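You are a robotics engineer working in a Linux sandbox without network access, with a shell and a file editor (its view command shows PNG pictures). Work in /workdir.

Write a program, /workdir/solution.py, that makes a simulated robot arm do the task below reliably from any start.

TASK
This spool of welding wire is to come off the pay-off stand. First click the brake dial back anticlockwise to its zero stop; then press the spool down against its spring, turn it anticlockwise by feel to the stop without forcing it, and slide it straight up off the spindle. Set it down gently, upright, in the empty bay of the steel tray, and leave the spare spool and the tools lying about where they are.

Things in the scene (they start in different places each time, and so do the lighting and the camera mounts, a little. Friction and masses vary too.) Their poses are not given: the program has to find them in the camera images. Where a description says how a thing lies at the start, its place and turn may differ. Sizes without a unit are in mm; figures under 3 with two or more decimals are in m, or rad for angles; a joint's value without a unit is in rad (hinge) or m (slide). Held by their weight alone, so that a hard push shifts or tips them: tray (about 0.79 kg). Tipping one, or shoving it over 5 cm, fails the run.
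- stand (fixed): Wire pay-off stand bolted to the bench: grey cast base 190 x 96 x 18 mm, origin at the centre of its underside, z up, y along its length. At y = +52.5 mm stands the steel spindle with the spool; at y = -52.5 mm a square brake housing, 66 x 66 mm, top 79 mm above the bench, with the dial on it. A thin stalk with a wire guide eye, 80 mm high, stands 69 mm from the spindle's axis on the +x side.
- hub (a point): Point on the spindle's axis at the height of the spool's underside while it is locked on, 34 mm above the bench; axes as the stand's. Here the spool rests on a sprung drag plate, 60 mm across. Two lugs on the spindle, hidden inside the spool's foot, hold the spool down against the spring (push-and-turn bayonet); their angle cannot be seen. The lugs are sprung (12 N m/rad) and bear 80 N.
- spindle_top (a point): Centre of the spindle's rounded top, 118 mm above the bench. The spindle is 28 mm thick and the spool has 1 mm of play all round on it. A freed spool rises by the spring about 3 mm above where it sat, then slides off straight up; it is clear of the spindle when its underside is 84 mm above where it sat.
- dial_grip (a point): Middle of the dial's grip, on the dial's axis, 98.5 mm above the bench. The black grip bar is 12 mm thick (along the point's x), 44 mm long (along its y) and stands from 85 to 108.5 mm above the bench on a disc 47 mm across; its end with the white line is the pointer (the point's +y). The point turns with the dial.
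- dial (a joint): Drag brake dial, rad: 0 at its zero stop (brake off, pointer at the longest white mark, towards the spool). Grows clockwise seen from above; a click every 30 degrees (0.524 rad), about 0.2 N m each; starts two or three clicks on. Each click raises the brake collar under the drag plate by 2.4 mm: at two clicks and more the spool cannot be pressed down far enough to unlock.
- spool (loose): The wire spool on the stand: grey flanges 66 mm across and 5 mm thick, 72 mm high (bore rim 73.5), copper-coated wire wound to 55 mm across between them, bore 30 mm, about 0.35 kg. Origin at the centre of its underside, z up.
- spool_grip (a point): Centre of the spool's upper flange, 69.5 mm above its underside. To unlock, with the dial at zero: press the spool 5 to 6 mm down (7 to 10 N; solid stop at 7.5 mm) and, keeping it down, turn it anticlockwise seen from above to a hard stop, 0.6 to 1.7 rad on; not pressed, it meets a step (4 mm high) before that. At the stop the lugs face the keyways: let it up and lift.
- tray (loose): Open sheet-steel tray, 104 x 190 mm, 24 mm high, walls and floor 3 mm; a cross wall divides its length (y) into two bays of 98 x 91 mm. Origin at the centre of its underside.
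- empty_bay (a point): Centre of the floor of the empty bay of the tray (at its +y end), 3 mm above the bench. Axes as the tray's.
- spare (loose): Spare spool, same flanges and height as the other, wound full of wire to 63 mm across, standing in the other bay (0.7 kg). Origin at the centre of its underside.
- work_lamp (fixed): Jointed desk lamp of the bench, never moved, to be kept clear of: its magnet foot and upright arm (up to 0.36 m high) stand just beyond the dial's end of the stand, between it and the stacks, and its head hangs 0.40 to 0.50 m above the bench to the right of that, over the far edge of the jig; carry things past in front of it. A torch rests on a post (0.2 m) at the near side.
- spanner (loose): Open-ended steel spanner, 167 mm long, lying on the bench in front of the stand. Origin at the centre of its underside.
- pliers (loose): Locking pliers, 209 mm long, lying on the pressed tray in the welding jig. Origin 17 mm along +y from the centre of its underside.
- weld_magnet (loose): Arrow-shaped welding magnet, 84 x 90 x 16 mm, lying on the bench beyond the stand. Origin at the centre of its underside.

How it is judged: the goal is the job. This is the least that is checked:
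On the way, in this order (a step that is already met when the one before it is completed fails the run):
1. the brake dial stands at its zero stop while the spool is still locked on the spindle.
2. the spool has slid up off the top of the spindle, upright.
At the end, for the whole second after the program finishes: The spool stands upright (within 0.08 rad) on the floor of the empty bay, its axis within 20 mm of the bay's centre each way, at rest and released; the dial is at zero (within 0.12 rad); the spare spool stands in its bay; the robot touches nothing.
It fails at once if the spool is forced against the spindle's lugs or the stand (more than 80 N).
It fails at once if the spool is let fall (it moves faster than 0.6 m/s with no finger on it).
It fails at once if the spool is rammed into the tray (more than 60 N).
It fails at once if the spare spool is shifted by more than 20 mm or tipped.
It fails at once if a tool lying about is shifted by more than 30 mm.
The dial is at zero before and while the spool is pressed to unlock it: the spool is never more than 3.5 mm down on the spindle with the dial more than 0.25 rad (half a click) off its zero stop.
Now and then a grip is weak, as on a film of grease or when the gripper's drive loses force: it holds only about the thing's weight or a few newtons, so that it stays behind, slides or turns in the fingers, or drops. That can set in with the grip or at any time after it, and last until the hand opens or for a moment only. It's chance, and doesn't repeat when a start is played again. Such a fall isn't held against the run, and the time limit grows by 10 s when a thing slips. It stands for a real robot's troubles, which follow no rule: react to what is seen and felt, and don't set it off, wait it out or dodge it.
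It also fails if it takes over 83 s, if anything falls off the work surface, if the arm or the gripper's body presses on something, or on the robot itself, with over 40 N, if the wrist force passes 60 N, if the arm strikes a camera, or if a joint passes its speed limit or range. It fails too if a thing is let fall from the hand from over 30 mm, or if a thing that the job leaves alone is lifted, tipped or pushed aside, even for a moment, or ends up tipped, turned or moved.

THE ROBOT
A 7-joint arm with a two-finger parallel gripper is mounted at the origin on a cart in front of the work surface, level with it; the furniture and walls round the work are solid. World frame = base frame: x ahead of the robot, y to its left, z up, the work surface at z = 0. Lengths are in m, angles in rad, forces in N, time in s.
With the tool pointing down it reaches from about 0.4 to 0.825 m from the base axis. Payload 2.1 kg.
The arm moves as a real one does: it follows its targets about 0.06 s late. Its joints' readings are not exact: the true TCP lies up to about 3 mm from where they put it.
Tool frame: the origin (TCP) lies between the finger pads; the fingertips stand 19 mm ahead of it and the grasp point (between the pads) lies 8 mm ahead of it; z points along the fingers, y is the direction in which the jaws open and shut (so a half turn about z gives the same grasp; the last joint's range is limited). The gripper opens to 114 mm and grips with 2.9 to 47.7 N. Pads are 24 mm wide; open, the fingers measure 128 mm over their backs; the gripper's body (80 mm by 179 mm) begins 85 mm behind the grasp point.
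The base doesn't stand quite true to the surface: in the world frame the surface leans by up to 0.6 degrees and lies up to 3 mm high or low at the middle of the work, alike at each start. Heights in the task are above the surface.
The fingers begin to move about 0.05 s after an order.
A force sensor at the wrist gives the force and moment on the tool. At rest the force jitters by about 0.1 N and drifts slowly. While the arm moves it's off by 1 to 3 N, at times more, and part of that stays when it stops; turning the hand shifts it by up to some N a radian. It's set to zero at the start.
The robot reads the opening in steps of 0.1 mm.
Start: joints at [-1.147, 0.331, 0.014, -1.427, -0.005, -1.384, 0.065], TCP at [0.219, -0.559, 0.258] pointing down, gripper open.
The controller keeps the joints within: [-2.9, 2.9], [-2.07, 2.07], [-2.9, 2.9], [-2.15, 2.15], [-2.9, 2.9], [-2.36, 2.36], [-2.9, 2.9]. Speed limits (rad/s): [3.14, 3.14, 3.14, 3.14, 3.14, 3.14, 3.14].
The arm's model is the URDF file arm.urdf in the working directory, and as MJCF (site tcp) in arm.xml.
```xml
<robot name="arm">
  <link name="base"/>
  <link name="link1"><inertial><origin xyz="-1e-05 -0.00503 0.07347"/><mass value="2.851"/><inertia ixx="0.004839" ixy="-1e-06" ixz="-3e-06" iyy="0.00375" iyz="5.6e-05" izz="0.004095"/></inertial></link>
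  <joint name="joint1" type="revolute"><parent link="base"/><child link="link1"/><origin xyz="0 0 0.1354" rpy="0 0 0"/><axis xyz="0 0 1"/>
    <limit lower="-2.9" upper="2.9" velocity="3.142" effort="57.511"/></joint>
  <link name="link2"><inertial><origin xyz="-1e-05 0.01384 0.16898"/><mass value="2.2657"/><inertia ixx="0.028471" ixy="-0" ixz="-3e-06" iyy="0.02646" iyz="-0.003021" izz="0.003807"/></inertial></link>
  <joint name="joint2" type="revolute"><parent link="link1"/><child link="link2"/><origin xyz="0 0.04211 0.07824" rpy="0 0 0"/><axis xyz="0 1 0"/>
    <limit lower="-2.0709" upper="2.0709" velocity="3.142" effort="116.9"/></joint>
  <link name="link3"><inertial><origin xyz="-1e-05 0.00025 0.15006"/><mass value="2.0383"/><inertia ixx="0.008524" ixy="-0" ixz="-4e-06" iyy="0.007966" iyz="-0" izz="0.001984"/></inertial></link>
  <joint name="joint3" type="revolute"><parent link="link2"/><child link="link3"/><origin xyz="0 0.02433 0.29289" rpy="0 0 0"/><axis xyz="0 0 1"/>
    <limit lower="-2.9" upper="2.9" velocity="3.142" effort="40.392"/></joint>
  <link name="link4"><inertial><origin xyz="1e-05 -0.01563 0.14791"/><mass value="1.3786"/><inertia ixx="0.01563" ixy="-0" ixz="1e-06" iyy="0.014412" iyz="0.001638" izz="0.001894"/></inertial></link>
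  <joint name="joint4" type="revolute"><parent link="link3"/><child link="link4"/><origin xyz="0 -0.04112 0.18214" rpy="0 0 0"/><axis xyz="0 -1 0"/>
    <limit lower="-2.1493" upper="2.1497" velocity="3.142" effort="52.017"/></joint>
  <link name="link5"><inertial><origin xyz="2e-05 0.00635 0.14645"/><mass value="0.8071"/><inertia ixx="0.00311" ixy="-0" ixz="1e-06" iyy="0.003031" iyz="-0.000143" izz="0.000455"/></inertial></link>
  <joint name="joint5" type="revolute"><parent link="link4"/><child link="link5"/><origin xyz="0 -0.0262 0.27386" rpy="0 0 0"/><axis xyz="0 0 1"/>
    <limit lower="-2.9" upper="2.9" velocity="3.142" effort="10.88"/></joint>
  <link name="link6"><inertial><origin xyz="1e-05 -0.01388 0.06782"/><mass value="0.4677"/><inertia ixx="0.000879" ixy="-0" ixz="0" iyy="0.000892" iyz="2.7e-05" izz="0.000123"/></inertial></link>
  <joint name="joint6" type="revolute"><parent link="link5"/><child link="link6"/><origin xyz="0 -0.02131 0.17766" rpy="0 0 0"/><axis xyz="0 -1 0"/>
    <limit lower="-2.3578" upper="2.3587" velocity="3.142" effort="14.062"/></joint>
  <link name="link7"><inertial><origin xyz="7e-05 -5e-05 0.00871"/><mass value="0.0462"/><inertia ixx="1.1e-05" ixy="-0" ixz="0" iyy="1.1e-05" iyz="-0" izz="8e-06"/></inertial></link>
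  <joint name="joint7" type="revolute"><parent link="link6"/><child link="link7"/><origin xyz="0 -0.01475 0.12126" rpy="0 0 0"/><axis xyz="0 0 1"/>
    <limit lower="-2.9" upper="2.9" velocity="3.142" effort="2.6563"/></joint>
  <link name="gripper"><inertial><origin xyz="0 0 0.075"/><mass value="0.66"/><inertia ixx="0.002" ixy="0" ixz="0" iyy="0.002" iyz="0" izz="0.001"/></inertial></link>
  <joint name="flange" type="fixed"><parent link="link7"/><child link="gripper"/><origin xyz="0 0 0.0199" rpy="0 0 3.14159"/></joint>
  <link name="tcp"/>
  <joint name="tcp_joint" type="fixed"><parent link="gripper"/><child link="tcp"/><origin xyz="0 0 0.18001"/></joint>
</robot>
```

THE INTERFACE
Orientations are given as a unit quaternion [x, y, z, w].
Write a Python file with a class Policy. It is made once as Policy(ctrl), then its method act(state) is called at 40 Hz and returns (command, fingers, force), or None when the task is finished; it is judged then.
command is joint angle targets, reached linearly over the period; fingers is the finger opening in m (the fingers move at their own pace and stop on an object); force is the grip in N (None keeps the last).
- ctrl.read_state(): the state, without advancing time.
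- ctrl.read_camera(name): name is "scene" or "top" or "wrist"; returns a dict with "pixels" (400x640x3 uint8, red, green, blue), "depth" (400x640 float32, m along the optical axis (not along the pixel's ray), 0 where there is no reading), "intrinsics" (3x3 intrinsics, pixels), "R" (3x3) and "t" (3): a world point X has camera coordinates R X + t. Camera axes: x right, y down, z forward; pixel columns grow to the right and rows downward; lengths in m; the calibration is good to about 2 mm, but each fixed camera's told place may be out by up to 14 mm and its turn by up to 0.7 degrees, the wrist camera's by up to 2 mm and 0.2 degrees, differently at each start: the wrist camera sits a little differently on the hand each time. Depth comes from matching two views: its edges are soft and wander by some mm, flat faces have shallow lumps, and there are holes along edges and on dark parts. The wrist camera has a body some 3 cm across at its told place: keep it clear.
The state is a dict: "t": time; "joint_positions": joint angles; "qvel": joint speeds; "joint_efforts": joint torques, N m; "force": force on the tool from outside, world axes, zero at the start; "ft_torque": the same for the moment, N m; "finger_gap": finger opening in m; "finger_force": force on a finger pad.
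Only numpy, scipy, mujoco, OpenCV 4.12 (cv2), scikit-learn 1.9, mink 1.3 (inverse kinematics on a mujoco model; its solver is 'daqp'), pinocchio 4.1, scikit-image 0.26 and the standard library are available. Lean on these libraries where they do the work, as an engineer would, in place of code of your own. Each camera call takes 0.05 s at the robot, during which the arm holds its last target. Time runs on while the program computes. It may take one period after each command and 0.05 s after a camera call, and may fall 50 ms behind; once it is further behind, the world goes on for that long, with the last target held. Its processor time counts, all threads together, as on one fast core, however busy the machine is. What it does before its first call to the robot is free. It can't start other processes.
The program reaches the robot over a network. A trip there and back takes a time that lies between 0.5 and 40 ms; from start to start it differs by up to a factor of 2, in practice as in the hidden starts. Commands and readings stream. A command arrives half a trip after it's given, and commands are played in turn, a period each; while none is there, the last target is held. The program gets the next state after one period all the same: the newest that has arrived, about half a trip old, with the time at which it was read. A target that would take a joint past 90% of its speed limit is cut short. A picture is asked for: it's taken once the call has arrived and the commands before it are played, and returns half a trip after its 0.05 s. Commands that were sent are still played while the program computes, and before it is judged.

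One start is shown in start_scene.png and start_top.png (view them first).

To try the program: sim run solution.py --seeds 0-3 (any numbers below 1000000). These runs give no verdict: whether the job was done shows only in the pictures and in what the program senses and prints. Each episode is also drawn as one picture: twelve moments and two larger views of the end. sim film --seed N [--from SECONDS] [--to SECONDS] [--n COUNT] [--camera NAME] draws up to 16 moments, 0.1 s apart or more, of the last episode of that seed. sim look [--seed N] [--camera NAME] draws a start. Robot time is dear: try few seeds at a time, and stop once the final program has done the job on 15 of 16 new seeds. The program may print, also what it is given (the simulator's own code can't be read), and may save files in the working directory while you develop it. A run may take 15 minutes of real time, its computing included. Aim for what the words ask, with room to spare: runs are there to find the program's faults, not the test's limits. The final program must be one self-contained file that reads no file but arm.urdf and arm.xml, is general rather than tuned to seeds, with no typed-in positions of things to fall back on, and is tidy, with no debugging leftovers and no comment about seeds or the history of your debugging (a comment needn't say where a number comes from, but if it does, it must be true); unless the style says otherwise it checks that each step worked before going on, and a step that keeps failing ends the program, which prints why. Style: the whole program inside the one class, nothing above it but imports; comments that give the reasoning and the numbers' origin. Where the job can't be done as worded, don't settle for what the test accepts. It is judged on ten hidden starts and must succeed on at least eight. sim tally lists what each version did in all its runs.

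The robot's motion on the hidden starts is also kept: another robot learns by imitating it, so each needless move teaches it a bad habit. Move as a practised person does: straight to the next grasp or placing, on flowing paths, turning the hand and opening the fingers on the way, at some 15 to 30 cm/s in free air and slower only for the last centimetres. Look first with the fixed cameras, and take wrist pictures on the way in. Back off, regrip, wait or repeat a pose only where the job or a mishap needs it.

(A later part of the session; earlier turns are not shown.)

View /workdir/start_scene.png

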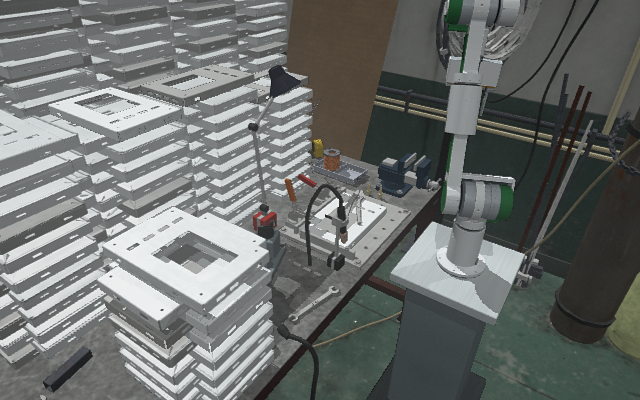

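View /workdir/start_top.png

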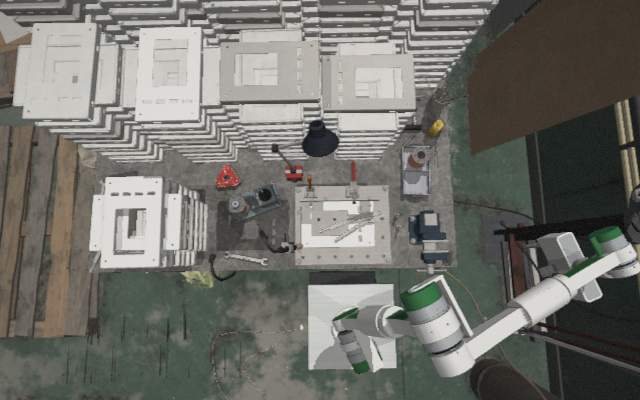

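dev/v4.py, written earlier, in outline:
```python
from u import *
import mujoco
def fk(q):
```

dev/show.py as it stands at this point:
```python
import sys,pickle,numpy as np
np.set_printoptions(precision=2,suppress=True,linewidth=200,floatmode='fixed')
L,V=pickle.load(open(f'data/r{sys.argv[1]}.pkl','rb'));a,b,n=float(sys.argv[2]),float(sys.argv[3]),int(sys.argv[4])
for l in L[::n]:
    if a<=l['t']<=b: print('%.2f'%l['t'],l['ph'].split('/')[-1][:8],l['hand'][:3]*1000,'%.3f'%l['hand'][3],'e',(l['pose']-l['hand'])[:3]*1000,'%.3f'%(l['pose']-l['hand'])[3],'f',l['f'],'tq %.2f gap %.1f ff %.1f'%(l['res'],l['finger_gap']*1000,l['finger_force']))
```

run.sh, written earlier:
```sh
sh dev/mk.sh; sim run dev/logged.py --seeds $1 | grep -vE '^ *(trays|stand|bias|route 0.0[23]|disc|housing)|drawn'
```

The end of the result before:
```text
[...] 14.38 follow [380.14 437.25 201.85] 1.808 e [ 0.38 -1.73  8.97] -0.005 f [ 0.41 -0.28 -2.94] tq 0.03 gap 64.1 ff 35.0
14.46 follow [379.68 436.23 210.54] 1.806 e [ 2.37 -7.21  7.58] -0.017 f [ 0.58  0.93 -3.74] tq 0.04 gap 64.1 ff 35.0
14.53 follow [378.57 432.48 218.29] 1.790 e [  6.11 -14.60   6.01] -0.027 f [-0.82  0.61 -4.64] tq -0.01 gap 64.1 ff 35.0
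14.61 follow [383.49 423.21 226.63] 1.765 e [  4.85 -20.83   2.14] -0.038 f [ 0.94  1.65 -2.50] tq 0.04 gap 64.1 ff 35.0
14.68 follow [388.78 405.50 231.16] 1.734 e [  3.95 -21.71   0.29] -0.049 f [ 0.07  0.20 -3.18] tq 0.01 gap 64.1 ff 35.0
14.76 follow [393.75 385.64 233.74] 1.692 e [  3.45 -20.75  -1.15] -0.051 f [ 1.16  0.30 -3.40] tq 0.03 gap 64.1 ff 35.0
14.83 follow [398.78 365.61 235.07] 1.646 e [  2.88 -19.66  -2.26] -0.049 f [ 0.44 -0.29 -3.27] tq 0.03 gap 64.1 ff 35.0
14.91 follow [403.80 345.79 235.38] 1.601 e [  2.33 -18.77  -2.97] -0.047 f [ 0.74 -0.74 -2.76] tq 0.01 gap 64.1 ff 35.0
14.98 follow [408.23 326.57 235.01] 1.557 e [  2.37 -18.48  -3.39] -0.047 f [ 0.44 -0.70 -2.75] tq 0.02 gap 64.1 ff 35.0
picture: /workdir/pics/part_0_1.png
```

```bash
cd /workdir; cat > dev/pad.py <<'E'
from v4 import *
L,V=pickle.load(open('data/r34365.pkl','rb'));c=V[-1][2]
p,R=fk(L[-1]['joint_positions']);P=(cloud(c)-p)@R
px=c['pixels'].astype(int);g=(px[...,1]>px[...,0]+4)&(px[...,1]>px[...,2]+6)&(c['depth']>0)&(P[...,2]<.03)&(abs(P[...,0])<.02)
print(np.percentile(P[g],[1,5,50,95,99],axis=0))
E
python dev/pad.py; sh dev/run.sh 6-13 | grep -vE 'dial grasp|route|closed'
```

```text
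[[-0.0096 -0.0683 -0.0941]
 [-0.0071 -0.0601 -0.0936]
 [ 0.0071 -0.0416 -0.0331]
 [ 0.0197  0.0603  0.0064]
 [ 0.0199  0.0676  0.0134]]
seed 6: ran (21.2 s, 0.52 s of it while the program computed)
  peaks (forces smoothed over 0.04 s; joint_speed as a share of its limit): {'wrist_N': 9.79, 'joint_speed': 1.04}
  printed:
    pointer 3.0377714193224867 3.0404896722252865
    stop 7.6167 0.007693846380660396 0.22661149258835628
    pointer 0.002498160591531806 0.021868611439903735
    spool grasp [ 0.02  -0.219  1.631  0.   ]
    pressed 11.1583 8.777173913529872 0.005100561612794777
    stop 13.1833 -0.8236842041915589 0.20415495255319033
    bay 0.32 [ 0.52875665 -0.25289419  0.00152527] [ 0.         -0.0061      0.00037425] 0.0
    touch 0.0002452189680530459
    placed [ 0.         -0.0014      0.07451504]
    Done at 19.8 s: the dial is at zero and the spool is in its bay.
    log 05850
seed 7: ran (21.53 s, 0.69 s of it while the program computed)
  peaks (forces smoothed over 0.04 s; joint_speed as a share of its limit): {'wrist_N': 9.35, 'joint_speed': 0.41}
  printed:
    pointer 1.9877111637475933 1.9744934079884793
    stop 7.625 0.040431378880585456 0.217991709448388
    pointer 0.048843469773802835 0.03608115671992273
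    spool grasp [0.023 0.54  2.39  0.   ]
    pressed 10.9 8.403600418299607 0.005078632089436791
    stop 13.175 0.19373857807329742 0.14037930644067118
    bay 0.34 [ 0.53887468 -0.24320256 -0.00114313] [0.0013     0.0003     0.00167018] 0.0
    touch -0.0003350808406059752
    placed [-0.0007      0.          0.07475386]
    Done at 20.2 s: the dial is at zero and the spool is in its bay.
    log 45116
seed 8: ran (21.36 s, 0.61 s of it while the program computed)
  peaks (forces smoothed over 0.04 s; joint_speed as a share of its limit): {'wrist_N': 9.35, 'joint_speed': 0.78}
  printed:
    pointer 2.9934803127983467 3.0064039486937797
    stop 8.025 0.009849045148262903 0.18896946330524428
    pointer -0.0096188672773556 -0.005798135744640309
    spool grasp [0.022 0.969 2.819 0.   ]
    pressed 11.0333 8.442583380266052 0.005012277458810388
    stop 12.7583 -0.06884985485948203 0.12041575130013431
    bay 0.32 [ 0.52424604 -0.29833772 -0.00080688] [ 0.0026     -0.0055      0.00120988] 0.0
    touch 4.8558351477101525e-05
    placed [ 0.0028     -0.0021      0.07457217]
    Done at 20.0 s: the dial is at zero and the spool is in its bay.
    log 21022
seed 9: ran (21.25 s, 0.47 s of it while the program computed)
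  peaks (forces smoothed over 0.04 s; joint_speed as a share of its limit): {'wrist_N': 8.6, 'joint_speed': 0.96}
  printed:
    pointer 2.634160356333604 2.635326007430974
    stop 7.525 0.018621659709094907 0.5496538977458714
    pointer 0.07317689442546331 0.04811216837129504
    spool grasp [0.016 1.15  3.    0.   ]
    pressed 10.4917 7.367854798981588 0.005140487301234925
    stop 12.8167 0.5630019603737129 0.12182171290334817
    bay 0.32 [ 0.52687344 -0.29507114 -0.00056627] [ 0.0057      0.0007     -0.00018676] 0.052359877559829904
    touch 0.000653686250867716
    placed [ 0.0021     -0.0021      0.07449456]
    Done at 19.9 s: the dial is at zero and the spool is in its bay.
    log 14032
seed 10: ran (19.84 s, 0.56 s of it while the program computed)
  peaks (forces smoothed over 0.04 s; joint_speed as a share of its limit): {'wrist_N': 8.88, 'joint_speed': 0.73}
  printed:
    pointer 2.050745382496287 2.0147299504144685
    stop 7.2583 0.011175805003412975 0.3391504529256018
    pointer -0.04503493755363217 0.03601324378672251
    spool grasp [0.025 0.904 2.754 0.   ]
    pressed 10.275 8.669524828410578 0.005098794317721991
    stop 11.6 -0.1198942233340139 0.029584115013073727
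    bay 0.34 [ 0.49630486 -0.29542661 -0.0017021 ] [ 0.0065     -0.0068     -0.00010723] -0.052359877559829904
    touch 0.00023290232594103122
    placed [0.0007     0.         0.07454301]
    Done at 18.5 s: the dial is at zero and the spool is in its bay.
    log 02902
seed 11: ran (21.41 s, 0.65 s of it while the program computed)
  peaks (forces smoothed over 0.04 s; joint_speed as a share of its limit): {'wrist_N': 9.24, 'joint_speed': 0.68}
  printed:
    pointer 2.022308136095754 2.032573983160449
    stop 7.4083 -0.001285046584440508 0.15137041706541585
    pointer 0.019931449005200066 0.0001678597365048279
    spool grasp [ 0.019  0.596  2.446 -0.2  ]
    pressed 10.5 7.905917811636122 0.005014060886757474
    stop 12.825 0.38392868053999507 0.07418805543331453
    bay 0.22 [ 5.18347510e-01 -2.45324371e-01 -2.62734294e-04] [-0.0044     -0.0021      0.00092878] 0.0
    touch 0.0002695753798819672
    placed [-0.0007     -0.0028      0.07435538]
    Done at 20.0 s: the dial is at zero and the spool is in its bay.
    log 19379
seed 12: ran (24.2 s, 0.67 s of it while the program computed)
  peaks (forces smoothed over 0.04 s; joint_speed as a share of its limit): {'wrist_N': 19.61, 'joint_speed': 0.63}
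  printed:
    pointer 2.048220710833079 2.0819440746598312
    stop 7.475 -0.002741494237192832 0.0601364736345864
    pointer 0.016364033284204303 -0.010644806237657428
    spool grasp [ 0.023  0.785  2.635 -0.1  ]
    pressed 10.4083 7.624511597526559 0.005127837478219932
    The spool slipped in the fingers while turning; gripping again.
    spool grasp [ 0.02  -0.753  1.097  0.   ]
    pressed 15.2 16.332328758698875 0.0039853607009323055
    stop 16.05 -2.1455040804892698 0.02990391786311038
    bay 0.34 [ 0.4910284  -0.26100336  0.00078797] [ 0.0106     -0.0043      0.00054543] 0.052359877559829904
    touch 0.0006508970136718945
    placed [ 0.0021     -0.0007      0.07434511]
    Done at 22.8 s: the dial is at zero and the spool is in its bay.
    log 57278
seed 13: ran (20.72 s, 0.56 s of it while the program computed)
  peaks (forces smoothed over 0.04 s; joint_speed as a share of its limit): {'wrist_N': 9.25, 'joint_speed': 0.96}
  printed:
    pointer 2.0454146224089205 2.0284838357757975
    stop 7.4 0.02174638152931241 0.4821039519173037
    pointer 0.04551798264164157 0.03469599170020788
    spool grasp [0.017 1.164 3.014 0.   ]
    pressed 10.3833 8.244566886740108 0.005081859924265825
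    stop 12.3333 0.2922212521220331 0.13805068486273606
    bay 0.33 [ 5.11114055e-01 -2.96912415e-01  6.30870461e-05] [ 0.0057     -0.0071     -0.00019675] 0.0
    touch 0.0005912469344010463
    placed [ 0.0021     -0.0021      0.07445008]
    Done at 19.4 s: the dial is at zero and the spool is in its bay.
    log 90360
8 run
```

```bash
cd /workdir; cat > dev/spd.py <<'E'
import sys,glob,pickle,numpy as np
np.set_printoptions(precision=2,suppress=True,linewidth=200)
for f in sorted(glob.glob('data/r*.pkl')):
    L,V=pickle.load(open(f,'rb'));v=np.array([l['qvel'] for l in L]);o=np.argsort(-abs(v).max(1))[:3]
    print(f,[(round(L[i]['t'],2),L[i]['ph'].split('/')[-1],int(abs(v[i]).argmax()+1),round(float(abs(v[i]).max()),2)) for i in o])
E
python dev/spd.py; python dev/show.py 05850 5.2 6.0 1; python dev/show.py 14032 6.9 7.9 1;  python dev/show.py 57278 10.3 11.8 2; python dev/show.py 57278 13.3 16.5 3
```

```text
data/r02902.pkl [(6.51, 'turn_dial', 7, 1.8), (6.56, 'turn_dial', 7, 1.68), (6.78, 'turn_dial', 7, 1.56)]
data/r05850.pkl [(6.42, 'turn_dial', 7, 1.98), (8.71, 'follow', 7, 1.79), (8.68, 'follow', 7, 1.78)]
data/r14032.pkl [(7.03, 'turn_dial', 7, 2.04), (6.85, 'turn_dial', 7, 1.87), (7.0, 'turn_dial', 7, 1.8)]
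data/r19379.pkl [(6.23, 'turn_dial', 7, 2.15), (6.86, 'turn_dial', 7, 1.72), (8.93, 'follow', 7, 1.47)]
data/r20803.pkl [(6.56, 'turn_dial', 7, 2.35), (6.68, 'turn_dial', 7, 1.38), (6.73, 'turn_dial', 7, 1.34)]
data/r21022.pkl [(6.83, 'turn_dial', 7, 1.68), (9.23, 'follow', 7, 1.64), (9.21, 'follow', 7, 1.64)]
data/r34365.pkl [(6.41, 'turn_dial', 7, 2.55), (8.97, 'follow', 7, 1.7), (8.93, 'follow', 7, 1.7)]
data/r45116.pkl [(9.35, 'follow', 7, 1.28), (9.38, 'follow', 7, 1.28), (9.32, 'follow', 7, 1.28)]
data/r47088.pkl [(6.51, 'turn_dial', 7, 1.0), (6.61, 'turn_dial', 7, 0.96), (6.96, 'turn_dial', 7, 0.94)]
data/r57278.pkl [(11.97, 'follow', 7, 1.73), (11.95, 'follow', 7, 1.73), (12.0, 'follow', 7, 1.73)]
data/r80293.pkl [(9.56, 'follow', 7, 1.9), (9.53, 'follow', 7, 1.88), (9.51, 'follow', 7, 1.86)]
data/r85172.pkl [(13.96, 'follow', 7, 1.58), (14.01, 'follow', 7, 1.58), (13.98, 'follow', 7, 1.58)]
data/r90360.pkl [(6.17, 'turn_dial', 7, 1.89), (6.85, 'turn_dial', 7, 1.77), (8.46, 'follow', 7, 1.71)]
5.22 close_on [467.82 253.07 106.36] 0.343 e [-0.52  0.83 -0.76] 0.002 f [0.00 0.00 0.00] tq 0.00 gap 36.0 ff 0.0
5.24 close_on [467.86 252.94 106.00] 0.343 e [-0.56  0.96 -0.39] 0.002 f [0.00 0.00 0.00] tq 0.00 gap 36.0 ff 0.0
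5.27 close_on [467.94 252.81 105.83] 0.343 e [-0.64  1.09 -0.22] 0.002 f [0.00 0.00 0.00] tq 0.00 gap 36.0 ff 0.0
5.29 close_on [468.05 252.68 105.80] 0.342 e [-0.75  1.22 -0.19] 0.003 f [0.00 0.00 0.00] tq 0.00 gap 35.5 ff 0.0
5.32 close_on [468.19 252.55 105.83] 0.342 e [-0.89  1.35 -0.22] 0.003 f [ 0.16 -0.20  0.00] tq 0.00 gap 33.8 ff 0.0
5.34 close_on [468.30 252.41 105.83] 0.342 e [-1.00  1.49 -0.22] 0.003 f [ 0.05 -0.11 -0.23] tq 0.01 gap 31.5 ff 0.0
5.37 close_on [468.35 252.24 105.81] 0.341 e [-1.05  1.66 -0.20] 0.004 f [ 0.11 -0.32 -0.02] tq 0.01 gap 28.7 ff 0.0
5.39 close_on [468.35 252.20 105.83] 0.342 e [-1.05  1.70 -0.23] 0.003 f [-0.05 -0.56 -0.03] tq 0.01 gap 25.6 ff 0.0
5.42 close_on [468.31 252.46 105.84] 0.342 e [-1.01  1.44 -0.23] 0.003 f [-0.06 -0.19 -0.01] tq 0.00 gap 22.4 ff 0.0
5.44 close_on [468.02 253.41 105.63] 0.345 e [-0.73  0.57 -0.02] -0.000 f [-0.36  3.25 -0.92] tq -0.00 gap 19.3 ff 0.9
5.47 close_on [467.55 254.84 105.44] 0.350 e [-0.26 -0.78  0.17] -0.005 f [-0.00  3.13 -1.46] tq 0.00 gap 15.9 ff 2.2
5.49 close_on [466.99 256.22 105.34] 0.349 e [ 0.31 -2.13  0.27] -0.004 f [ 0.98  1.73 -6.77] tq -0.06 gap 12.8 ff 20.5
5.52 close_on [466.97 256.27 105.29] 0.354 e [ 0.35 -2.18  0.32] -0.009 f [ 1.93 -0.24 -2.12] tq -0.06 gap 12.7 ff 31.2
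5.54 close_on [467.04 256.18 105.23] 0.353 e [ 0.29 -2.08  0.37] -0.008 f [ 0.57  1.72 -1.82] tq -0.04 gap 12.7 ff 31.2
5.57 turn_dia [467.06 256.15 105.21] 0.353 e [ 0.27 -2.00  0.40] -0.005 f [-0.06  2.48  0.36] tq -0.02 gap 12.7 ff 31.4
5.59 turn_dia [467.01 256.22 105.24] 0.353 e [ 0.33 -2.06  0.36] -0.000 f [ 1.24  0.96 -1.83] tq -0.05 gap 12.7 ff 31.3
5.62 turn_dia [467.00 256.26 105.25] 0.353 e [ 0.38 -2.10  0.32] 0.007 f [ 1.84 -0.14 -2.74] tq -0.07 gap 12.7 ff 31.2
5.64 turn_dia [467.01 256.22 105.24] 0.353 e [ 0.36 -2.05  0.33] 0.017 f [ 0.97  1.06 -1.76] tq -0.06 gap 12.7 ff 31.3
5.67 turn_dia [467.03 256.19 105.22] 0.353 e [ 0.36 -2.01  0.36] 0.030 f [ 0.77  1.65 -0.53] tq -0.05 gap 12.7 ff 31.3
5.69 turn_dia [467.02 256.23 105.19] 0.359 e [ 0.37 -2.03  0.39] 0.039 f [0.25 1.73 1.75] tq 0.03 gap 12.7 ff 31.4
5.72 turn_dia [467.01 256.28 105.16] 0.368 e [ 0.37 -2.05  0.46] 0.047 f [0.05 1.38 3.85] tq 0.08 gap 12.7 ff 31.4
5.74 turn_dia [467.01 256.30 105.14] 0.379 e [ 0.35 -2.02  0.55] 0.056 f [-0.81  1.82  5.39] tq 0.13 gap 12.7 ff 31.5
5.77 turn_dia [467.00 256.35 105.13] 0.393 e [ 0.31 -2.04  0.62] 0.065 f [-1.82  1.38  4.46] tq 0.12 gap 12.7 ff 31.4
5.79 turn_dia [466.97 256.41 105.16] 0.408 e [ 0.31 -2.07  0.64] 0.075 f [-1.59  1.03  4.23] tq 0.25 gap 12.7 ff 31.4
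5.82 turn_dia [466.95 256.47 105.15] 0.425 e [ 0.30 -2.10  0.69] 0.082 f [-1.27  1.45  4.16] tq 0.32 gap 12.7 ff 31.4
5.84 turn_dia [466.92 256.55 105.16] 0.445 e [ 0.31 -2.15  0.73] 0.087 f [-1.00  1.49  3.63] tq 0.39 gap 12.7 ff 31.4
5.87 turn_dia [466.88 256.63 105.16] 0.467 e [ 0.34 -2.19  0.76] 0.091 f [-0.60  1.84  3.25] tq 0.47 gap 12.7 ff 31.4
5.89 turn_dia [466.84 256.68 105.18] 0.490 e [ 0.38 -2.21  0.76] 0.093 f [0.07 1.73 2.52] tq 0.55 gap 12.7 ff 31.6
5.92 turn_dia [466.77 256.66 105.18] 0.530 e [ 0.43 -2.10  0.86] 0.078 f [-0.44  2.93  5.96] tq 0.02 gap 12.7 ff 31.5
5.94 turn_dia [466.69 256.72 105.18] 0.549 e [ 0.49 -2.13  0.87] 0.084 f [-1.01  1.79  2.58] tq 0.11 gap 12.7 ff 31.4
5.97 turn_dia [466.64 256.75 105.20] 0.574 e [ 0.53 -2.06  0.94] 0.084 f [-0.54  3.06  5.34] tq 0.13 gap 12.7 ff 31.5
5.99 turn_dia [466.58 256.82 105.21] 0.600 e [ 0.57 -2.04  0.99] 0.083 f [-0.58  3.05  3.65] tq 0.08 gap 12.7 ff 31.5
6.90 turn_dia [487.98 259.03 106.47] 1.847 e [3.04 0.36 2.06] 0.078 f [-1.56  0.36  1.97] tq 0.06 gap 13.7 ff 30.6
6.92 turn_dia [487.92 258.91 106.46] 1.872 e [3.10 0.46 2.06] 0.077 f [-1.55 -0.82  0.46] tq 0.09 gap 13.7 ff 30.5
6.95 turn_dia [487.85 258.82 106.46] 1.899 e [3.11 0.54 2.11] 0.076 f [-2.21 -0.79  3.15] tq 0.06 gap 13.7 ff 30.6
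6.97 turn_dia [487.81 258.72 106.44] 1.924 e [3.09 0.63 2.16] 0.076 f [-2.57 -0.32  3.01] tq 0.04 gap 13.7 ff 30.6
7.00 turn_dia [487.76 258.63 106.41] 1.951 e [3.07 0.70 2.24] 0.073 f [-2.74 -0.64  3.48] tq 0.04 gap 13.7 ff 30.7
7.03 turn_dia [487.66 258.49 106.41] 1.980 e [3.11 0.80 2.28] 0.065 f [-2.31 -1.56  3.11] tq 0.04 gap 13.7 ff 30.6
7.05 turn_dia [487.60 258.37 106.37] 2.009 e [3.11 0.91 2.39] 0.054 f [-2.02 -0.70  5.41] tq -0.02 gap 13.7 ff 30.8
7.08 turn_dia [487.52 258.24 106.36] 2.032 e [3.13 1.02 2.49] 0.047 f [-1.94 -0.66  6.17] tq -0.07 gap 13.7 ff 30.7
7.10 turn_dia [487.47 258.13 106.37] 2.053 e [3.16 1.11 2.52] 0.040 f [-0.96 -0.87  3.65] tq -0.10 gap 13.7 ff 30.7
7.12 turn_dia [487.42 258.03 106.37] 2.072 e [3.18 1.19 2.59] 0.033 f [-1.40 -0.83  5.51] tq -0.10 gap 13.7 ff 30.7
7.15 turn_dia [487.42 258.02 106.35] 2.088 e [3.18 1.20 2.61] 0.028 f [ 0.63 -0.16  0.89] tq -0.04 gap 13.7 ff 30.5
7.17 turn_dia [487.41 257.97 106.33] 2.102 e [3.18 1.25 2.67] 0.024 f [-0.73  0.03  4.26] tq -0.03 gap 13.7 ff 30.7
7.20 turn_dia [487.37 257.92 106.32] 2.114 e [3.20 1.30 2.70] 0.020 f [-0.57 -0.20  3.72] tq -0.00 gap 13.7 ff 30.6
7.22 turn_dia [487.37 257.89 106.32] 2.121 e [3.20 1.32 2.71] 0.020 f [-0.35  0.12  3.36] tq 0.01 gap 13.7 ff 30.6
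7.25 turn_dia [487.35 257.84 106.32] 2.127 e [3.22 1.38 2.71] 0.020 f [-0.55  0.22  2.59] tq 0.01 gap 13.7 ff 30.6
7.28 turn_dia [487.34 257.82 106.32] 2.135 e [3.23 1.40 2.71] 0.019 f [-0.12  0.51  2.45] tq 0.06 gap 13.7 ff 30.6
7.30 turn_dia [487.31 257.79 106.34] 2.141 e [3.26 1.43 2.69] 0.018 f [0.18 0.70 1.37] tq 0.11 gap 13.7 ff 30.5
7.33 turn_dia [487.30 257.77 106.34] 2.148 e [3.28 1.45 2.69] 0.018 f [0.50 0.57 1.60] tq 0.16 gap 13.7 ff 30.6
7.35 turn_dia [487.29 257.74 106.34] 2.152 e [3.29 1.47 2.69] 0.020 f [0.59 0.91 0.87] tq 0.23 gap 13.7 ff 30.7
7.38 turn_dia [487.28 257.71 106.36] 2.157 e [3.30 1.51 2.67] 0.022 f [ 1.32  0.92 -0.25] tq 0.28 gap 13.7 ff 30.8
7.40 turn_dia [487.28 257.68 106.36] 2.161 e [3.32 1.56 2.67] 0.023 f [ 1.32  1.64 -0.17] tq 0.33 gap 13.8 ff 31.0
7.42 ease_off [487.26 257.66 106.37] 2.166 e [3.37 1.62 2.66] -0.010 f [ 1.51  1.83 -1.43] tq 0.40 gap 13.8 ff 31.2
7.45 ease_off [487.25 257.61 106.38] 2.170 e [3.41 1.73 2.64] -0.014 f [ 1.39  2.51 -1.84] tq 0.38 gap 13.8 ff 31.3
7.47 ease_off [487.33 257.51 106.38] 2.163 e [3.31 1.98 2.65] -0.007 f [-0.49  4.69 -1.74] tq 0.10 gap 13.8 ff 31.0
7.50 ease_off [487.27 257.68 106.42] 2.160 e [3.41 1.84 2.61] -0.004 f [ 1.95  1.29 -3.81] tq 0.36 gap 13.7 ff 30.6
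7.53 open_to [487.22 257.79 106.45] 2.160 e [3.46 1.73 2.58] -0.004 f [ 3.78 -0.82 -6.00] tq 0.55 gap 13.7 ff 30.4
7.55 open_to [487.31 257.69 106.44] 2.157 e [3.37 1.83 2.59] -0.001 f [ 1.36  1.92 -4.66] tq 0.25 gap 13.7 ff 30.4
7.58 open_to [487.34 257.64 106.43] 2.155 e [3.34 1.88 2.59] 0.001 f [ 0.03  2.82 -3.40] tq 0.12 gap 13.7 ff 30.5
7.60 open_to [487.33 257.74 106.45] 2.158 e [3.35 1.78 2.58] -0.002 f [ 0.84  0.49 -3.97] tq 0.18 gap 14.2 ff 9.6
7.62 open_to [487.47 258.00 106.70] 2.161 e [3.21 1.52 2.33] -0.005 f [-1.11  0.38 -0.56] tq 0.02 gap 15.9 ff 0.0
7.65 open_to [488.31 258.41 107.18] 2.161 e [2.37 1.11 1.85] -0.005 f [0.50 0.33 0.56] tq 0.03 gap 18.3 ff 0.0
7.67 open_to [488.62 258.44 107.26] 2.160 e [2.06 1.08 1.77] -0.004 f [0.48 0.30 0.03] tq 0.04 gap 21.1 ff 0.0
7.70 open_to [488.56 258.23 107.20] 2.160 e [2.12 1.29 1.83] -0.004 f [-0.12  0.06 -0.30] tq 0.04 gap 24.1 ff 0.0
7.72 follow [488.70 258.12 107.25] 2.159 e [1.98 1.40 2.29] -0.003 f [-0.01 -0.07 -0.16] tq 0.04 gap 27.2 ff 0.0
7.82 follow [489.52 258.05 107.62] 2.158 e [1.16 1.47 2.43] -0.002 f [ 0.04  0.41 -0.24] tq 0.04 gap 34.6 ff 0.0
7.84 follow [489.66 258.02 107.74] 2.157 e [1.02 1.50 3.30] -0.001 f [ 0.11  0.14 -0.38] tq 0.04 gap 35.2 ff 0.0
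7.87 follow [489.93 258.06 107.96] 2.157 e [0.75 1.46 4.56] -0.001 f [ 0.06  0.21 -0.75] tq 0.05 gap 35.5 ff 0.0
7.89 follow [490.13 258.04 108.40] 2.156 e [0.55 1.48 6.10] -0.000 f [ 0.22  0.54 -0.92] tq 0.04 gap 35.7 ff 0.0
10.33 unlock [428.54 413.79  95.16] 0.788 e [ 0.84 -1.89 -2.25] -0.003 f [-2.03 -0.54  6.97] tq 0.01 gap 64.1 ff 35.0
10.38 unlock [428.53 413.81  94.76] 0.788 e [ 0.77 -1.94 -2.11] -0.003 f [-2.08 -0.82  7.62] tq 0.03 gap 64.1 ff 35.0
10.43 turn_spo [428.56 413.80  94.53] 0.788 e [ 0.66 -1.95 -2.07] 0.005 f [-2.35 -0.71  7.58] tq 0.01 gap 64.1 ff 35.0
10.48 turn_spo [428.54 413.80  94.39] 0.790 e [ 0.58 -1.98 -2.07] 0.020 f [-2.46 -0.81  7.93] tq 0.09 gap 64.1 ff 35.0
10.53 turn_spo [428.57 413.74  94.31] 0.802 e [ 0.46 -1.96 -2.10] 0.036 f [-2.25 -0.98  8.09] tq 0.13 gap 64.1 ff 35.0
10.58 turn_spo [428.65 413.64  94.24] 0.823 e [ 0.32 -1.89 -2.12] 0.051 f [-1.67 -1.28  7.73] tq 0.12 gap 64.1 ff 35.0
10.63 turn_spo [428.75 413.52  94.16] 0.854 e [ 0.15 -1.81 -2.10] 0.057 f [-1.77 -1.25  7.83] tq 0.14 gap 64.1 ff 35.0
10.68 turn_spo [428.84 413.39  94.01] 0.890 e [ 0.05 -1.69 -1.99] 0.059 f [-0.99 -1.06  8.53] tq 0.14 gap 64.1 ff 35.0
10.73 turn_spo [428.90 413.29  93.76] 0.926 e [-0.03 -1.60 -1.69] 0.060 f [-1.21 -0.97  8.55] tq 0.15 gap 64.1 ff 35.0
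10.78 turn_spo [428.94 413.24  93.51] 0.963 e [-0.06 -1.55 -1.32] 0.060 f [-0.53 -0.48  8.75] tq 0.16 gap 64.1 ff 35.0
10.83 turn_spo [428.94 413.22  93.40] 1.001 e [-0.06 -1.53 -1.06] 0.060 f [0.17 0.16 8.53] tq 0.16 gap 64.1 ff 35.0
10.88 turn_spo [428.94 413.21  93.47] 1.038 e [-0.07 -1.52 -0.97] 0.060 f [-0.85 -0.07  8.08] tq 0.16 gap 64.1 ff 35.0
10.93 turn_spo [428.94 413.22  93.57] 1.076 e [-0.06 -1.53 -0.94] 0.061 f [-0.67  0.21  8.02] tq 0.16 gap 64.1 ff 35.0
10.98 turn_spo [428.94 413.27  93.67] 1.113 e [-0.06 -1.58 -0.94] 0.061 f [-0.17  0.11  8.69] tq 0.17 gap 64.1 ff 35.0
11.03 turn_spo [428.94 413.33  93.75] 1.150 e [-0.06 -1.64 -0.96] 0.061 f [-0.48 -0.02  8.21] tq 0.17 gap 64.1 ff 35.0
11.08 turn_spo [428.94 413.40  93.81] 1.188 e [-0.06 -1.71 -0.97] 0.061 f [-0.50 -0.01  7.98] tq 0.17 gap 64.1 ff 35.0
11.13 turn_spo [428.82 413.51  93.81] 1.227 e [ 0.05 -1.82 -0.93] 0.059 f [0.51 0.29 6.37] tq 0.05 gap 64.1 ff 35.0
11.18 open_to [428.61 413.05  92.21] 1.262 e [ 0.26 -1.36  0.67] 0.025 f [ 0.57 -0.88 -0.43] tq 0.19 gap 64.1 ff 35.0
11.23 open_to [428.64 412.85  91.42] 1.278 e [ 0.24 -1.16  1.46] 0.008 f [-0.89  1.94 -0.66] tq 0.04 gap 64.5 ff 1.1
11.28 open_to [427.97 411.66  91.01] 1.288 e [0.90 0.03 1.87] -0.002 f [ 0.16  0.69 -0.45] tq -0.00 gap 68.7 ff 0.0
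11.33 open_to [426.41 409.87  90.60] 1.292 e [2.47 1.82 2.28] -0.005 f [-1.11 -0.34 -0.81] tq -0.02 gap 74.4 ff 0.0
11.38 follow [427.54 410.46  90.92] 1.292 e [1.34 1.23 1.96] -0.008 f [ 0.19  0.75 -0.18] tq -0.01 gap 80.8 ff 0.0
11.50 follow [427.99 409.99  91.36] 1.288 e [0.89 1.72 1.54] -0.013 f [ 0.05 -0.32  0.09] tq -0.00 gap 85.6 ff 0.0
11.55 follow [428.24 410.26  91.57] 1.283 e [0.64 1.47 1.36] -0.027 f [ 0.36  0.18 -0.04] tq -0.00 gap 85.8 ff 0.0
11.60 follow [428.66 410.15  91.74] 1.268 e [0.23 1.62 1.24] -0.041 f [0.20 0.09 0.54] tq -0.01 gap 85.9 ff 0.0
11.65 follow [429.02 409.78  91.83] 1.244 e [-0.14  2.05  1.22] -0.056 f [ 0.30 -0.32 -0.00] tq 0.00 gap 86.0 ff 0.0
11.70 follow [429.30 409.71  91.92] 1.210 e [-0.41  2.19  1.21] -0.071 f [-0.10  0.37 -0.13] tq 0.00 gap 86.0 ff 0.0
11.75 follow [429.45 409.76  92.05] 1.167 e [-0.55  2.22  1.19] -0.087 f [-0.45  0.40 -0.12] tq 0.00 gap 86.0 ff 0.0
11.80 follow [429.57 409.90  92.20] 1.115 e [-0.66  2.18  1.15] -0.103 f [-0.21  0.18 -0.64] tq -0.00 gap 86.0 ff 0.0
13.32 follow [429.55 414.59  95.89] -0.748 e [-0.45  0.01  0.50] -0.005 f [-0.22  0.67 -0.27] tq -0.02 gap 86.0 ff 0.0
13.40 close_on [429.43 414.57  96.03] -0.754 e [-0.33  0.03  0.36] 0.001 f [0.00 0.00 0.00] tq 0.00 gap 86.0 ff 0.0
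13.47 close_on [429.37 414.58  96.14] -0.754 e [-0.27  0.02  0.25] 0.002 f [-0.01  0.08  0.05] tq 0.00 gap 81.4 ff 0.0
13.55 close_on [429.35 414.57  96.22] -0.755 e [-0.25  0.03  0.17] 0.002 f [-0.12  0.10  0.05] tq -0.00 gap 72.5 ff 0.0
13.62 close_on [428.19 413.38  96.24] -0.754 e [0.91 1.22 0.15] 0.001 f [-0.42 -0.64 -0.85] tq 0.00 gap 64.3 ff 35.1
13.70 unlock [428.20 413.39  96.22] -0.754 e [ 0.90  1.21 -0.38] 0.002 f [-0.60 -0.57  0.40] tq 0.00 gap 64.1 ff 35.0
13.78 unlock [428.22 413.39  96.14] -0.754 e [ 0.88  1.21 -1.94] 0.001 f [-0.98 -0.74  2.41] tq 0.00 gap 64.1 ff 35.0
13.85 unlock [428.30 413.44  95.80] -0.754 e [ 0.66  1.04 -3.26] 0.001 f [-2.63 -2.31  7.38] tq -0.00 gap 64.1 ff 35.0
13.93 unlock [428.35 413.50  95.20] -0.754 e [ 0.26  0.70 -4.31] 0.001 f [-3.87 -2.88  8.02] tq -0.00 gap 64.1 ff 35.0
14.00 unlock [428.35 413.48  94.18] -0.754 e [-0.13  0.39 -4.94] 0.001 f [-3.83 -3.11  8.53] tq 0.01 gap 64.1 ff 35.0
14.07 unlock [428.30 413.44  92.98] -0.754 e [-0.43  0.09 -5.07] 0.001 f [-3.30 -3.23  9.55] tq 0.01 gap 64.1 ff 35.0
14.15 unlock [428.26 413.40  92.25] -0.754 e [-0.76 -0.15 -5.22] 0.001 f [-3.95 -2.97 13.72] tq 0.01 gap 64.1 ff 35.0
14.22 unlock [428.24 413.40  92.18] -0.753 e [-1.18 -0.55 -5.61] 0.001 f [-3.94 -3.74 16.66] tq 0.03 gap 64.1 ff 35.0
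14.30 unlock [428.23 413.38  92.13] -0.753 e [-1.68 -0.96 -5.33] 0.001 f [-4.56 -3.76 19.69] tq 0.03 gap 64.1 ff 35.0
14.38 unlock [428.18 413.35  92.14] -0.753 e [-2.09 -1.30 -5.12] 0.001 f [-4.05 -3.38 18.61] tq 0.04 gap 64.1 ff 35.0
14.45 unlock [428.13 413.29  92.16] -0.753 e [-2.38 -1.54 -4.91] 0.001 f [-3.21 -2.58 17.27] tq 0.03 gap 64.1 ff 35.0
14.53 unlock [428.09 413.25  92.17] -0.753 e [-2.60 -1.70 -4.70] 0.001 f [-2.88 -2.03 16.37] tq 0.03 gap 64.1 ff 35.0
14.60 unlock [428.05 413.21  92.18] -0.753 e [-2.77 -1.82 -5.16] 0.001 f [-2.42 -1.94 16.42] tq 0.03 gap 64.1 ff 35.0
14.68 unlock [428.03 413.19  92.17] -0.753 e [-2.95 -1.95 -4.93] 0.001 f [-2.32 -1.89 16.92] tq 0.03 gap 64.1 ff 35.0
14.75 unlock [428.00 413.16  92.20] -0.753 e [-3.06 -2.03 -5.08] 0.001 f [-2.03 -1.58 15.88] tq 0.02 gap 64.1 ff 35.0
14.82 unlock [427.99 413.14  92.18] -0.753 e [-3.18 -2.10 -5.18] 0.001 f [-2.03 -1.47 17.24] tq 0.03 gap 64.1 ff 35.0
14.90 unlock [427.98 413.13  92.20] -0.753 e [-3.30 -2.19 -4.97] 0.001 f [-2.09 -1.56 16.53] tq 0.03 gap 64.1 ff 35.0
14.97 unlock [427.95 413.10  92.23] -0.753 e [-3.37 -2.24 -5.47] 0.001 f [-1.83 -1.38 15.62] tq 0.03 gap 64.1 ff 35.0
15.05 unlock [427.94 413.09  92.20] -0.753 e [-3.47 -2.31 -5.21] 0.000 f [-2.02 -1.19 17.26] tq 0.03 gap 64.1 ff 35.0
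15.12 unlock [427.92 413.08  92.23] -0.753 e [-3.53 -2.36 -5.01] 0.000 f [-1.68 -1.23 16.14] tq 0.05 gap 64.1 ff 35.0
15.20 turn_spo [427.91 413.05  92.23] -0.753 e [-3.58 -2.37 -5.49] 0.003 f [-1.61 -1.03 16.33] tq 0.04 gap 64.1 ff 35.0
15.28 turn_spo [427.90 413.07  92.21] -0.751 e [-3.65 -2.44 -5.24] 0.024 f [-1.74 -1.20 17.17] tq 0.11 gap 64.1 ff 35.0
15.35 turn_spo [427.81 413.16  92.25] -0.733 e [-3.62 -2.58 -5.06] 0.050 f [-1.72 -1.20 16.03] tq 0.17 gap 64.1 ff 35.0
15.43 turn_spo [427.62 413.34  92.26] -0.690 e [-3.47 -2.77 -5.90] 0.064 f [-1.60 -0.20 15.41] tq 0.18 gap 64.1 ff 35.0
15.50 turn_spo [427.28 413.73  92.22] -0.635 e [-3.20 -3.18 -5.64] 0.065 f [-2.22  0.08 17.58] tq 0.20 gap 64.1 ff 35.0
15.57 turn_spo [427.06 413.88  92.25] -0.579 e [-3.14 -3.35 -5.44] 0.065 f [-2.58 -0.23 16.60] tq 0.20 gap 64.1 ff 35.0
15.65 turn_spo [426.82 413.90  92.28] -0.524 e [-3.12 -3.40 -5.24] 0.066 f [-2.85 -0.29 17.32] tq 0.20 gap 64.1 ff 35.0
15.72 turn_spo [426.58 413.82  92.31] -0.468 e [-3.12 -3.36 -5.05] 0.067 f [-3.10 -0.60 16.26] tq 0.25 gap 64.1 ff 35.0
15.80 turn_spo [426.39 413.54  92.30] -0.412 e [-3.16 -3.12 -5.53] 0.067 f [-2.95 -0.61 16.23] tq 0.27 gap 64.1 ff 35.0
15.88 turn_spo [426.29 413.27  92.28] -0.356 e [-3.31 -2.93 -5.28] 0.067 f [-3.08 -1.35 16.75] tq 0.27 gap 64.1 ff 35.0
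15.95 ease_off [426.29 412.98  92.31] -0.306 e [-3.47 -2.72 -5.17] -0.010 f [-2.33 -1.33 16.38] tq 0.54 gap 64.1 ff 35.0
16.02 ease_off [426.29 413.00  92.32] -0.303 e [-3.56 -2.75 -5.17] -0.014 f [-1.90 -0.52 15.59] tq 0.06 gap 64.1 ff 35.0
16.10 slide_of [426.28 413.06  92.32] -0.312 e [-3.64 -2.83 -3.68] -0.004 f [-2.02 -0.44 15.08] tq -0.00 gap 64.1 ff 35.0
16.18 slide_of [426.26 413.04  92.45] -0.313 e [-3.63 -2.82 -1.56] -0.003 f [-0.97 -0.25  9.54] tq 0.01 gap 64.1 ff 35.0
16.25 slide_of [426.22 413.01  92.62] -0.315 e [-3.59 -2.79  0.53] -0.001 f [1.12 0.96 4.33] tq 0.02 gap 64.1 ff 35.0
16.32 slide_of [426.25 412.97  92.99] -0.317 e [-3.61 -2.74  2.41] 0.001 f [1.44 0.64 2.08] tq 0.04 gap 64.1 ff 35.0
16.40 slide_of [426.33 412.77  94.41] -0.319 e [-3.54 -2.36  3.23] 0.002 f [2.60 3.22 0.35] tq 0.07 gap 64.1 ff 35.0
16.48 slide_of [426.24 412.73  95.86] -0.318 e [-2.95 -1.82  4.03] 0.002 f [ 4.92  4.89 -2.99] tq 0.09 gap 64.1 ff 35.0
```

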